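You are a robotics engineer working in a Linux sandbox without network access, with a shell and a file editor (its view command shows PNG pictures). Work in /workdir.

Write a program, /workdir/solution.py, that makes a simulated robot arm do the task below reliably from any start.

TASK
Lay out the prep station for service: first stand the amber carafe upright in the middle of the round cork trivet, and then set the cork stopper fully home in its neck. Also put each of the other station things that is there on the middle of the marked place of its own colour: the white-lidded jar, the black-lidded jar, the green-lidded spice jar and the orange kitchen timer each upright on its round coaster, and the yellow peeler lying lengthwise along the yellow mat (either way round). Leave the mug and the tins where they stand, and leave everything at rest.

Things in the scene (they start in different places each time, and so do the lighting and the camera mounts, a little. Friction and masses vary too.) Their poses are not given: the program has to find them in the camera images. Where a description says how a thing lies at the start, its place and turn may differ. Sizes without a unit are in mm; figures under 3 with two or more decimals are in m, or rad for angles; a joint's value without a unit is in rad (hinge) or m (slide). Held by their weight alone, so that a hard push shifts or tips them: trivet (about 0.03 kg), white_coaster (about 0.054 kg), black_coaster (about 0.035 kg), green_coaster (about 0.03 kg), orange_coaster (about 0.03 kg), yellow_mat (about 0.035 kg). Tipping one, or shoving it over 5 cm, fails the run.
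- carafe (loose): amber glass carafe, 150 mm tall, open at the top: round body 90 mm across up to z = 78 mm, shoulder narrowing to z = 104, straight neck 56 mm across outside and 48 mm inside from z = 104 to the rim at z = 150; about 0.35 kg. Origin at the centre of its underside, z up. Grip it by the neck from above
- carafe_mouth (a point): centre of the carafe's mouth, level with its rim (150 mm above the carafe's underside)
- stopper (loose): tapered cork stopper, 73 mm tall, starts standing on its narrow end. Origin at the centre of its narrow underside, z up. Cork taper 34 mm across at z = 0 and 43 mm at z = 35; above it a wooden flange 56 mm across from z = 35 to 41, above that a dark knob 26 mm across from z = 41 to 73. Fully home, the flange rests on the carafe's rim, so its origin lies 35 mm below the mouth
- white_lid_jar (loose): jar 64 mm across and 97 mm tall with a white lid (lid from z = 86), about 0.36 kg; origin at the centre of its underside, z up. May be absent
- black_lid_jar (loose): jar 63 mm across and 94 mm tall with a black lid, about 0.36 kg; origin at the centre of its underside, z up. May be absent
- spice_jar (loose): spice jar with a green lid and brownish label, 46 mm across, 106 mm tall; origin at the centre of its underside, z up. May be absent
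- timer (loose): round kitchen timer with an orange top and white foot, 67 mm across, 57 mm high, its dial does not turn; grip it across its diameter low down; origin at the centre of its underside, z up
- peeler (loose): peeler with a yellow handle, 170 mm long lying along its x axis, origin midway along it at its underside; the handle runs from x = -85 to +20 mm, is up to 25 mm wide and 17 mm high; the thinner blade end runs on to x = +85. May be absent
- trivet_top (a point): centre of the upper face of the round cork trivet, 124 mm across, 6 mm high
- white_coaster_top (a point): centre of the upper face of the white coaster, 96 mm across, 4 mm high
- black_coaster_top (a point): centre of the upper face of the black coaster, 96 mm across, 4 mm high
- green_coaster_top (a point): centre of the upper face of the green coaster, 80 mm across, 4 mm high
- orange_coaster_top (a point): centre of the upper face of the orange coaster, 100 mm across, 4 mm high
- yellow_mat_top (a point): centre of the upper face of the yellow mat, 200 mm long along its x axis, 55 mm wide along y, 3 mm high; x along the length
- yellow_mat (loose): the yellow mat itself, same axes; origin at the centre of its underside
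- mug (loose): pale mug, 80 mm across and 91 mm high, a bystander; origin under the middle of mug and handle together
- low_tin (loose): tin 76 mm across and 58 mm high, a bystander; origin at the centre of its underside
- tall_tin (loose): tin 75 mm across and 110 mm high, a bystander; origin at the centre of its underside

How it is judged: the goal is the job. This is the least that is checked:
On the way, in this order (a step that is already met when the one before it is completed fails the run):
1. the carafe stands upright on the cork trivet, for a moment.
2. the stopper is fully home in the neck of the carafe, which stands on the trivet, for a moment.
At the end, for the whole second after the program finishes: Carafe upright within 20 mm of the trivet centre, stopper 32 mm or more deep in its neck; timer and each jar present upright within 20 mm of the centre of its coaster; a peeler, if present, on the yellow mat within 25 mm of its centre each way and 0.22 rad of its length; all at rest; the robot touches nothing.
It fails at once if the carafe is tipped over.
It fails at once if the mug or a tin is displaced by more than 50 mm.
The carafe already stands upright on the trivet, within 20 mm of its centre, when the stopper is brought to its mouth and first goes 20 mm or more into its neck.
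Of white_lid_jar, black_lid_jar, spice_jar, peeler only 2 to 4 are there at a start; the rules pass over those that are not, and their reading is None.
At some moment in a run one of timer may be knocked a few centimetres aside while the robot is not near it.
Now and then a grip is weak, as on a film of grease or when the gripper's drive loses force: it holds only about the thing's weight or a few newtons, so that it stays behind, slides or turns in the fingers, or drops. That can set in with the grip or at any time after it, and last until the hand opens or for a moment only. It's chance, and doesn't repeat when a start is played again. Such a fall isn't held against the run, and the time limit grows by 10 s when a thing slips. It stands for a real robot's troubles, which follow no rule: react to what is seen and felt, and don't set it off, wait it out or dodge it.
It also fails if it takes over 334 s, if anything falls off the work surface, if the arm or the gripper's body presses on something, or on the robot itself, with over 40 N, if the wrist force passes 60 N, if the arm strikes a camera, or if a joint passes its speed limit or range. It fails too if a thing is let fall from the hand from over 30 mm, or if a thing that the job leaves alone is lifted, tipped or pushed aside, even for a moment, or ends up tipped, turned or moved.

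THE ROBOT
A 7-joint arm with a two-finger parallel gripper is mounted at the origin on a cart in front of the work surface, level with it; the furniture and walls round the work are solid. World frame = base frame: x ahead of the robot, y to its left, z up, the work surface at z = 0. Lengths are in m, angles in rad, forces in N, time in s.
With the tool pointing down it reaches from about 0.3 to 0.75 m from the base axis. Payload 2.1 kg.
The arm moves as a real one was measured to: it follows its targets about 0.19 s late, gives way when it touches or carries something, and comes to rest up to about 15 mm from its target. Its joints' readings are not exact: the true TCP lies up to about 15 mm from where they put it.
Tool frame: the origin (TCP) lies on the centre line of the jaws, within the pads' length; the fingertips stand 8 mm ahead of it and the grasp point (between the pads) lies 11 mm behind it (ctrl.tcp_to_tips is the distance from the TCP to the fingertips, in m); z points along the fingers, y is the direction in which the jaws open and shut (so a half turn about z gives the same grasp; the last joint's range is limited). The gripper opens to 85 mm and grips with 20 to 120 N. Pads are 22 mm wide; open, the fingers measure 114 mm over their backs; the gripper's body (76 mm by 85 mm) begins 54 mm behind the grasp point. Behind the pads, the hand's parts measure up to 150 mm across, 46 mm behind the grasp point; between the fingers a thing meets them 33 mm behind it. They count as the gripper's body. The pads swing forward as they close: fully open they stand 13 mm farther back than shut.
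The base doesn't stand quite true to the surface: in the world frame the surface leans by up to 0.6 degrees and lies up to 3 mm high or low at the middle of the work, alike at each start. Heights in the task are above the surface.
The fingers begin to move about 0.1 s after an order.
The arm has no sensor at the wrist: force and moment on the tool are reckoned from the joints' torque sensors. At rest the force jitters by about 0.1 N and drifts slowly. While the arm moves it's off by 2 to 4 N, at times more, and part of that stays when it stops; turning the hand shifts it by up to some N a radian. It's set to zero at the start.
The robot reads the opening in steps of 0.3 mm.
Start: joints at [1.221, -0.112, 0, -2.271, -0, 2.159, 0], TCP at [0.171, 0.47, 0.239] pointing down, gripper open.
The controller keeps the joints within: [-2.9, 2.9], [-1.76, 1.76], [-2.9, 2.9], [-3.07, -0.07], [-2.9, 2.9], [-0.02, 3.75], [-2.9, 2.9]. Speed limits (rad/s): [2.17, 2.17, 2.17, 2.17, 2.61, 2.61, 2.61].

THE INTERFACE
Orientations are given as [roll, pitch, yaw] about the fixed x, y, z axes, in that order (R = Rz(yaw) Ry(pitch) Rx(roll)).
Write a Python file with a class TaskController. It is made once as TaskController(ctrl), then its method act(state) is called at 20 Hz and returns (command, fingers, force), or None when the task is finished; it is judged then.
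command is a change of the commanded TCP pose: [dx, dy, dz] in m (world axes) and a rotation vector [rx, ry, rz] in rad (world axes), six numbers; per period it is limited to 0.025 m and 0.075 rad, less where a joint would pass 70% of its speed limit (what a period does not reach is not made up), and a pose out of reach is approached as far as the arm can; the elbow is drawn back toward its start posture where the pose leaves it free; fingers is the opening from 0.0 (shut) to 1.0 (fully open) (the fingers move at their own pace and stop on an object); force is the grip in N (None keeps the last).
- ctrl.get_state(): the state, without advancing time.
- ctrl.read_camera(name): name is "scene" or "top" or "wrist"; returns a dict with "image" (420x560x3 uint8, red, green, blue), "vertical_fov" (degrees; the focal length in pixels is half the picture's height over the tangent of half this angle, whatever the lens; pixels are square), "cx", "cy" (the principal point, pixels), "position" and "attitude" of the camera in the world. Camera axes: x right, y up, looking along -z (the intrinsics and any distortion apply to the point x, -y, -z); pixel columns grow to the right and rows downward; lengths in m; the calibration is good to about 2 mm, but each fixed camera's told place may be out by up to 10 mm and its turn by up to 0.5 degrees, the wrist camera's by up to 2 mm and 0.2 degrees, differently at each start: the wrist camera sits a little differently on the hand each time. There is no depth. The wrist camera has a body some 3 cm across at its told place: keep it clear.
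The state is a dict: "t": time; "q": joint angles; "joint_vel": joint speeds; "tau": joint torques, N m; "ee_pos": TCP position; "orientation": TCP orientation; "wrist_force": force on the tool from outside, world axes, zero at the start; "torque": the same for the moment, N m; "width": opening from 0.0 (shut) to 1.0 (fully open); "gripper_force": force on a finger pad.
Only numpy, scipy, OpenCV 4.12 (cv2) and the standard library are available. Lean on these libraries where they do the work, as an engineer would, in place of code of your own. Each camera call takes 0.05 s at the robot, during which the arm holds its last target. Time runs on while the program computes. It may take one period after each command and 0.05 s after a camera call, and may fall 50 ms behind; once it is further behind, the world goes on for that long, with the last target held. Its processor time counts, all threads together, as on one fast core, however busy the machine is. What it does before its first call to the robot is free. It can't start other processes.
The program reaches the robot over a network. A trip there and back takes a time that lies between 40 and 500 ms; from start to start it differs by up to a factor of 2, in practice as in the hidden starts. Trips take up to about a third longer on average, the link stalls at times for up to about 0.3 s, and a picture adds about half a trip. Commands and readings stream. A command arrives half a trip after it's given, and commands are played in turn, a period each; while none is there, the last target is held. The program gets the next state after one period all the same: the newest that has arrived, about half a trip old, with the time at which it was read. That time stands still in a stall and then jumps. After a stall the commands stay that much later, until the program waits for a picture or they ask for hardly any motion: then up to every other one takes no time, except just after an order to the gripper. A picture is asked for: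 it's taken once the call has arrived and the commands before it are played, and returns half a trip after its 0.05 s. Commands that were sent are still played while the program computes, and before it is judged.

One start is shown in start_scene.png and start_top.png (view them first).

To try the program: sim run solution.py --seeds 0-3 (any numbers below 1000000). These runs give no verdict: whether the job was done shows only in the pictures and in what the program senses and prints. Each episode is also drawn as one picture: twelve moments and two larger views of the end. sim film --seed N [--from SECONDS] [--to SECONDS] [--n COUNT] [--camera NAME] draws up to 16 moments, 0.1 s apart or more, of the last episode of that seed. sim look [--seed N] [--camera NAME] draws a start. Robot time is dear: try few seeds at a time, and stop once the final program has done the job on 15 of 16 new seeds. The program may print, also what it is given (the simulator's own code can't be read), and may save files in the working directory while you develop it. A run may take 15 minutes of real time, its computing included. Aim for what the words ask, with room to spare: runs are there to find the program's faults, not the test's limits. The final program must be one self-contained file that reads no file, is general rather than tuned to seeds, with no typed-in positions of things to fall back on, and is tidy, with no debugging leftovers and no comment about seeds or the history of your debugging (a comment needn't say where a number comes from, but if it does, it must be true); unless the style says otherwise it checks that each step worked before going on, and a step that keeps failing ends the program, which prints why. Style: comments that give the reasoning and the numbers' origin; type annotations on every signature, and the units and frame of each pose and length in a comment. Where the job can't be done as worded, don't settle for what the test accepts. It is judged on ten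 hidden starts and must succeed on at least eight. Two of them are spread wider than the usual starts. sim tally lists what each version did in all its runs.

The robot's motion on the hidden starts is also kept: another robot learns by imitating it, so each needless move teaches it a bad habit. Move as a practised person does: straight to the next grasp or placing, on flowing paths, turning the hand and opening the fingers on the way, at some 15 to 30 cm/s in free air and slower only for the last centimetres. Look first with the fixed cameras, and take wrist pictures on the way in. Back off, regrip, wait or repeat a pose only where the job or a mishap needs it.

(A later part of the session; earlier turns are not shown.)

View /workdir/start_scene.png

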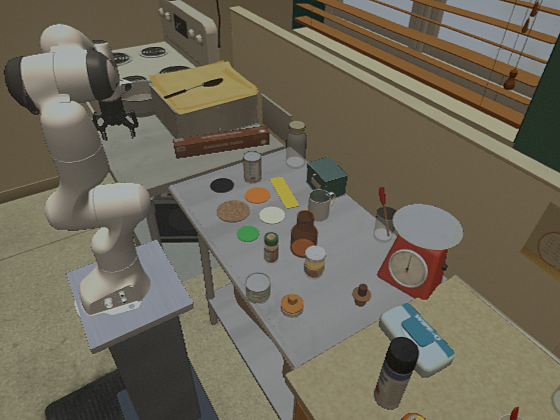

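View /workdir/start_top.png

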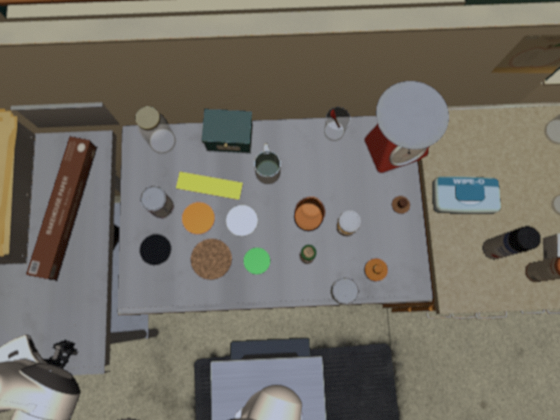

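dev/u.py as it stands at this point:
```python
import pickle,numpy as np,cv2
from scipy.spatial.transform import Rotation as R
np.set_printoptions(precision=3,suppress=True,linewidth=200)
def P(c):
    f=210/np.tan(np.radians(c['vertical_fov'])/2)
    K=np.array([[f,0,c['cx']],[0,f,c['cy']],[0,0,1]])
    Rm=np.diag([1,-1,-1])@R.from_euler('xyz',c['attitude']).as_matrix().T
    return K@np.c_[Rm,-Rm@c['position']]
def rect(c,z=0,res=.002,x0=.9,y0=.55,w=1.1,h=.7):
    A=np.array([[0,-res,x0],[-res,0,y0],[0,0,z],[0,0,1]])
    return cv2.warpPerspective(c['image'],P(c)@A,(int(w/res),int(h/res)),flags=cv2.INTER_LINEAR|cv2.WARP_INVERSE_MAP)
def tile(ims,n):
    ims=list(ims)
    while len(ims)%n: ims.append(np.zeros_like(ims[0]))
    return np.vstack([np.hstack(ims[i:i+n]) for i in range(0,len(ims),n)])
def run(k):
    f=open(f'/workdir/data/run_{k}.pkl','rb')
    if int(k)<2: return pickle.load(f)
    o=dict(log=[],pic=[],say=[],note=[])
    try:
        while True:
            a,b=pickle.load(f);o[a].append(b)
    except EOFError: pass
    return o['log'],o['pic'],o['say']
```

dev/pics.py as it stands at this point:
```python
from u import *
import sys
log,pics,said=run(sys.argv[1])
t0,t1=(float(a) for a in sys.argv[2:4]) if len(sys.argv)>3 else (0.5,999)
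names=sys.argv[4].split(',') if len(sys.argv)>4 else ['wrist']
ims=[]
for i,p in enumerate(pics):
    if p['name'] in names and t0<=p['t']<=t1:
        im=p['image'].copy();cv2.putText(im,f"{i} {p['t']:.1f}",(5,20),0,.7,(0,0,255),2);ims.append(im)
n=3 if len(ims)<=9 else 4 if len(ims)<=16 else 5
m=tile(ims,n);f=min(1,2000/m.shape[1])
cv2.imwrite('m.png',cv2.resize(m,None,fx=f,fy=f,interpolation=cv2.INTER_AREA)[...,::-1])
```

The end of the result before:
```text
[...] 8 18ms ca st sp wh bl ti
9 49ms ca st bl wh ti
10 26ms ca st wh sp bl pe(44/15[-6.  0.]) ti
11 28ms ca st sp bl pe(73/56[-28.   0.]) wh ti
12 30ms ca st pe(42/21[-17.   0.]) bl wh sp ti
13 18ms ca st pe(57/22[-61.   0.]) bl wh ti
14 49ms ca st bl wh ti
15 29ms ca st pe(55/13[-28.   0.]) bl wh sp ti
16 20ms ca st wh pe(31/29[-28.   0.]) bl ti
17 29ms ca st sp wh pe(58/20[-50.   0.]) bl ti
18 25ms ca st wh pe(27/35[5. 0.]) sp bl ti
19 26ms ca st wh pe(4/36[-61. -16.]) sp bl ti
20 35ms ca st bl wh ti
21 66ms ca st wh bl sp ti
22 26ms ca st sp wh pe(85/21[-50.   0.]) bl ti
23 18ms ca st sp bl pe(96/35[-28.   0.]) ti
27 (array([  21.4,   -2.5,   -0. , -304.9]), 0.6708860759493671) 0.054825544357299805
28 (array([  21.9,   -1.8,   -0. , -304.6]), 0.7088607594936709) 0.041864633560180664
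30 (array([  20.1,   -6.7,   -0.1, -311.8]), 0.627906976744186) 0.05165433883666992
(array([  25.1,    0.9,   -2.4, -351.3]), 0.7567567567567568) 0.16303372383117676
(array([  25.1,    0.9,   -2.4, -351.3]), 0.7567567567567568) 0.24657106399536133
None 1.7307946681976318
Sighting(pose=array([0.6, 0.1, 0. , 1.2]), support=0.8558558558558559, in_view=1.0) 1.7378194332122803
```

```bash
cd /workdir; sim run dev/dbg.py --seeds 3,7,19,6 > o.txt 2>&1; grep -v "^ *[0-9.]* s     \(see\|hand\|down\)" o.txt | grep -v "in place"; grep -A7 "see peeler" o.txt; grep NONE o.txt; sim tally | tail -2
```

```text
seed 3: ran (77.3 s, 0.97 s of it while the program computed)
  peaks (forces smoothed over 0.04 s; joint_speed as a share of its limit): {'wrist_N': 17.96, 'joint_speed': 0.36}
  printed:
    run 17
       0.0 s  to be placed: carafe, timer, stopper, black-lidded jar, spice jar, white-lidded jar, peeler
      10.4 s     OFF carafe [ 0.4 -2.7 -0.   0. ]
      15.4 s  stopper: the grip has gone weak; setting it down to grip it anew
      16.8 s     OFF stopper [ 147.5 -513.  -121.5    0. ]
      25.4 s     OFF stopper [ 1.4  1.1 -0.   0. ]
      34.6 s     OFF spice jar [ 1.3 -2.3  0.   0. ]
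      43.0 s  the timer has been knocked 45 mm aside
      43.2 s     OFF white-lidded jar [1.2 3.4 0.  0. ]
      52.4 s     OFF peeler [ 3.7 -2.2  0.  -2.9]
      59.7 s     OFF black-lidded jar [ 0.6 -0.   0.   0. ]
      65.5 s  timer: the grip has gone weak; setting it down to grip it anew
      66.7 s     OFF timer [-189.4 -457.4   -7.    -0. ]
      74.5 s     OFF timer [1.5 0.1 0.  0. ]
      75.6 s  the station is laid out
seed 7: ran (52.38 s, 0.92 s of it while the program computed)
  peaks (forces smoothed over 0.04 s; joint_speed as a share of its limit): {'wrist_N': 17.0, 'joint_speed': 0.52}
  printed:
    run 19
       0.0 s  to be placed: carafe, timer, stopper, black-lidded jar, peeler
      10.9 s     OFF carafe [-0.4 -2.8 -0.   0. ]
      18.2 s  the timer has been knocked 55 mm aside
      18.5 s     OFF stopper [ 1.3  0.8 -0.   0. ]
      29.8 s     OFF peeler [   -9.4     1.5    -0.  -3118.6]
      40.4 s     OFF black-lidded jar [ 1.5 -2.   0.   0. ]
      49.6 s     OFF timer [ 0.1 -1.2 -0.   0. ]
      50.6 s  the station is laid out
seed 19: ran (72.99 s, 1.04 s of it while the program computed)
  peaks (forces smoothed over 0.04 s; joint_speed as a share of its limit): {'wrist_N': 22.06, 'joint_speed': 0.58}
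  printed:
    run 18
       0.0 s  to be placed: carafe, timer, stopper, black-lidded jar, spice jar, white-lidded jar, peeler
      12.4 s     OFF carafe [ 0.1 -5.3  0.   0. ]
      16.5 s  the timer has been knocked 53 mm aside
      17.1 s  stopper: the grip has gone weak; setting it down to grip it anew
      18.5 s     OFF stopper [  47.8 -360.5 -119.7    0. ]
      27.2 s     OFF stopper [2.2 0.5 0.  0. ]
      35.3 s     OFF black-lidded jar [ 1.3 -0.6  0.   0. ]
      43.4 s     OFF spice jar [ 2.4 -1.   0.   0. ]
      51.6 s     OFF white-lidded jar [ 8.2 -3.1  0.1  0. ]
      60.6 s     OFF timer [4.8 4.8 0.1 0. ]
      70.1 s     OFF peeler [    2.7    -2.9     0.  -3154.6]
      71.1 s  the station is laid out
seed 6: ran (55.79 s, 0.89 s of it while the program computed)
  peaks (forces smoothed over 0.04 s; joint_speed as a share of its limit): {'wrist_N': 15.8, 'joint_speed': 0.32}
  printed:
    run 20
       0.0 s  to be placed: carafe, timer, stopper, spice jar, peeler
       9.7 s  the timer has been knocked 41 mm aside
      10.0 s     OFF carafe [ 0.8 -4.1  0.   0. ]
      14.9 s  stopper: the grip has gone weak; setting it down to grip it anew
      16.6 s     OFF stopper [ 153.  -326.1 -120.7    0. ]
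      24.0 s     OFF stopper [ 1.2  1.  -0.   0. ]
      33.9 s     OFF spice jar [0.4 0.2 0.  0. ]
      43.5 s     OFF peeler [   0.6    1.8    0.  3147.7]
      52.7 s     OFF timer [-1.7 -1.1 -0.   0. ]
      53.8 s  the station is laid out
seed 3 drawn, picture: /workdir/pics/film_48_3.png
seed 6 drawn, picture: /workdir/pics/film_48_6.png
seed 7 drawn, picture: /workdir/pics/film_48_7.png
seed 19 drawn, picture: /workdir/pics/film_48_19.png
4 run
      46.3 s     see peeler [-0.2 -3.9  0.2 18.1] sup 0.77 vis 1.00
      47.4 s     down False [-2.1  1.9  8.5 -0.6]
      50.2 s     hand [  14.6    1.1   -0.1 -211.6] sup 0.48
      50.2 s     see yellow mat [-1.5  0.1  0.   6.4] sup 0.98 vis 0.36
      52.0 s     down True [ 3.6 -2.5 -1.3 10.1]
      52.4 s     hand [  0.8   0.3  -0.3 -13.1] sup 0.66
      52.4 s     OFF peeler [ 3.7 -2.2  0.  -2.9]
      52.4 s  the peeler is in place
--
      21.8 s     see peeler [-3.2 -4.9  0.2 12.4] sup 0.84 vis 1.00
      22.9 s     down False [-3.3  2.2  4.   1.5]
      27.0 s     hand [-0.9 -1.5 -0.1 12.9] sup 0.82
      27.0 s     see yellow mat [ 1.2 -0.8  0.1  9.8] sup 0.91 vis 0.45
      29.3 s     down True [ 1.4  0.5  1.9 -1.3]
      29.8 s     hand [ 1.2  0.1 -0.  24.3] sup 0.81
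      29.8 s     OFF peeler [   -9.4     1.5    -0.  -3118.6]
      29.8 s  the peeler is in place
--
      63.6 s     see peeler [-1.2  1.8  0.1 -4.3] sup 0.83 vis 1.00
      65.5 s     down False [ 0.7  0.6  7.  -5.8]
      68.2 s     hand [ 5.1 -6.2  0.  98.5] sup 0.92
      68.2 s     see yellow mat [-0.5 -0.2 -0.1 -2.3] sup 1.00 vis 0.33
      69.7 s     down True [  3.7  -2.5   1.6 -11.3]
      70.1 s     hand [-0.2 -0.6  0.1 -1.7] sup 0.85
      70.1 s     OFF peeler [    2.7    -2.9     0.  -3154.6]
      70.1 s  the peeler is in place
--
      36.4 s     see peeler [ 0.7 -4.1  0.1  1.1] sup 0.68 vis 1.00
      37.7 s     down False [ -1.8   1.6   7.9 -10.6]
      41.7 s     hand [-0.5 -0.5  0.2 -1.6] sup 0.68
      41.7 s     see yellow mat [-0.5  0.   0.   0.3] sup 0.97 vis 0.37
      43.0 s     down True [0.5 1.3 1.5 4.8]
      43.5 s     hand [-0.2  0.5 -0.3  1.2] sup 0.77
      43.5 s     OFF peeler [   0.6    1.8    0.  3147.7]
      43.5 s  the peeler is in place
version 11, dev/dbg.py: 4 runs, on seeds 3,6-7,19; peak wrist force 22 N, highest fall 0 mm, largest shift of a thing to be left alone 0 mm
The program as it stands hasn't run.
```

```bash
cd /workdir; python3 - <<'E'
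import sys; sys.path.insert(0,'dev')
from u import *
import itertools
for k in range(10,21):
    log,pics,said=run(k)
    for n,g in itertools.groupby(log,key=lambda l:l['load']):
        g=list(g)
        if n:
            f=np.array([l['st']['gripper_force'] for l in g]); w=np.array([l['st']['width']*85 for l in g]); z=np.array([l['st']['ee_pos'][2]*1e3 for l in g])
            if f.min()<26:
                i=np.argmax(f<26); print(k,n,'onset',i,'of',len(f),'z',(z[i:i+40:2]-z[0]).round().astype(int),'\n   f',f[i:i+40:2].round(1),'\n   w',w[i-1:i+40:2].round(1))
E
python3 dev/pics.py 17 46 53 wrist
```

View /workdir/m.png

```text
10 carafe onset 7 of 24 z [-1  0  2  9 24 47 63 70 63] 
   f [23.  22.1 20.7 16.1 14.4  0.   0.   0.   0. ] 
   w [54.5 54.5 54.5 54.5 54.5 49.3 35.4 18.1  4.9]
10 stopper onset 4 of 35 z [ 0  0  0  0  1  1  1  1  0 -1 -3 -4 -5 -5 -6 -6] 
   f [10.3  2.   1.9  1.9  1.8  1.8  1.9  1.9  2.   1.9  1.9  1.9  1.9  1.9  4.   1.9] 
   w [24.7 25.7 25.7 25.7 25.7 25.7 25.7 25.7 25.7 25.7 25.7 25.7 25.7 25.7 25.7 25.7]
11 carafe onset 8 of 29 z [ 0  0  3 13 22 26 22 15  4  0  0] 
   f [14. 14. 14. 14. 14. 14. 14. 14. 14. 14. 14.] 
   w [55.2 55.2 55.2 55.2 55.2 55.2 55.2 55.2 55.2 55.2 55.2]
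11 carafe onset 4 of 44 z [  0   0   0   0   0   0   0   0   0   0  -1  -1  -1  -2  -4  -6  -9 -12 -14 -15] 
   f [13.8 10.4 11.4 11.5 11.5 11.6 11.7 11.8 12.4 13.9 15.  11.6 11.5 11.5 11.5 11.  10.3 10.4 10.8  9.4] 
   w [55.2 54.5 54.5 54.5 54.5 54.5 54.5 54.5 54.5 54.5 54.5 54.5 54.5 54.9 54.9 54.9 54.9 54.9 54.9 54.9 54.9]
11 stopper onset 26 of 81 z [135 155 179 198 211 221 224 224 222 221 204 201 200 199 193 186 178 175 175 151] 
   f [14. 14. 14. 14. 14. 14. 14. 14. 14. 14. 14. 14. 14. 14. 14. 14. 14. 14. 14. 14.] 
   w [24.7 24.7 24.7 24.7 24.7 24.7 24.7 24.7 24.7 24.7 24.7 24.7 24.7 24.7 24.7 24.7 24.7 24.7 24.7 24.7 24.7]
11 spice jar onset 23 of 53 z [76 76 75 74 73 71 63 46 32 12  3  0 -1 -1 -1] 
   f [14. 14. 14. 14. 14. 14. 14. 14. 14. 14. 14. 14. 14. 14. 14.] 
   w [44.1 44.1 44.1 44.1 44.1 44.1 44.1 44.1 44.1 44.1 44.1 44.1 44.1 44.1 44.1 44.1]
11 peeler onset 21 of 46 z [65 70 70 70 70 68 59 45 26 10  0  0  0] 
   f [14. 14. 14. 14. 14. 14. 14. 14. 14. 14. 14. 14. 14.] 
   w [21.5 21.5 21.5 21.5 21.5 21.5 21.5 21.5 21.5 21.5 21.5 21.2 21.2]
14 carafe onset 15 of 23 z [33 53 57 79] 
   f [0. 0. 0. 0.] 
   w [53.5 43.1 32.7 11.1  0. ]
17 stopper onset 5 of 26 z [ 0  0  1  4  6  6  5  3  1 -1 -2] 
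   f [14.8 14.1 14.1 14.1 14.1 14.1 14.1 14.1 14.1 14.1 14.1] 
   w [24.7 25.  25.  25.  25.  25.  25.  25.  25.  25.  25.4]
17 timer onset 4 of 22 z [-1 -1 -1 -1 -1 -1 -1 -1 -1] 
   f [19.5 14.4 14.3 14.3 14.3 14.2 14.2 14.3 14.3] 
   w [66.  66.3 66.3 66.3 66.3 66.3 66.3 66.3 66.3 66.3]
18 stopper onset 4 of 24 z [ 0  0  0  0  1  1  1  1  0 -1] 
   f [14.5  3.2  3.   2.9  2.8  2.9  2.9  2.9  2.9  3.1] 
   w [24.7 25.4 25.4 25.4 25.4 25.4 25.4 25.4 25.4 25.4 25.4]
20 stopper onset 7 of 31 z [ 0  0  0  0  4 12 21 24 20 13  7  2] 
   f [1.6 1.6 1.6 1.4 0.7 1.5 1.6 1.8 3.3 1.9 0.6 1.1] 
   w [25.  25.7 25.7 25.7 25.7 25.7 25.4 25.4 25.4 25.7 25.7 25.7 25.7]
```

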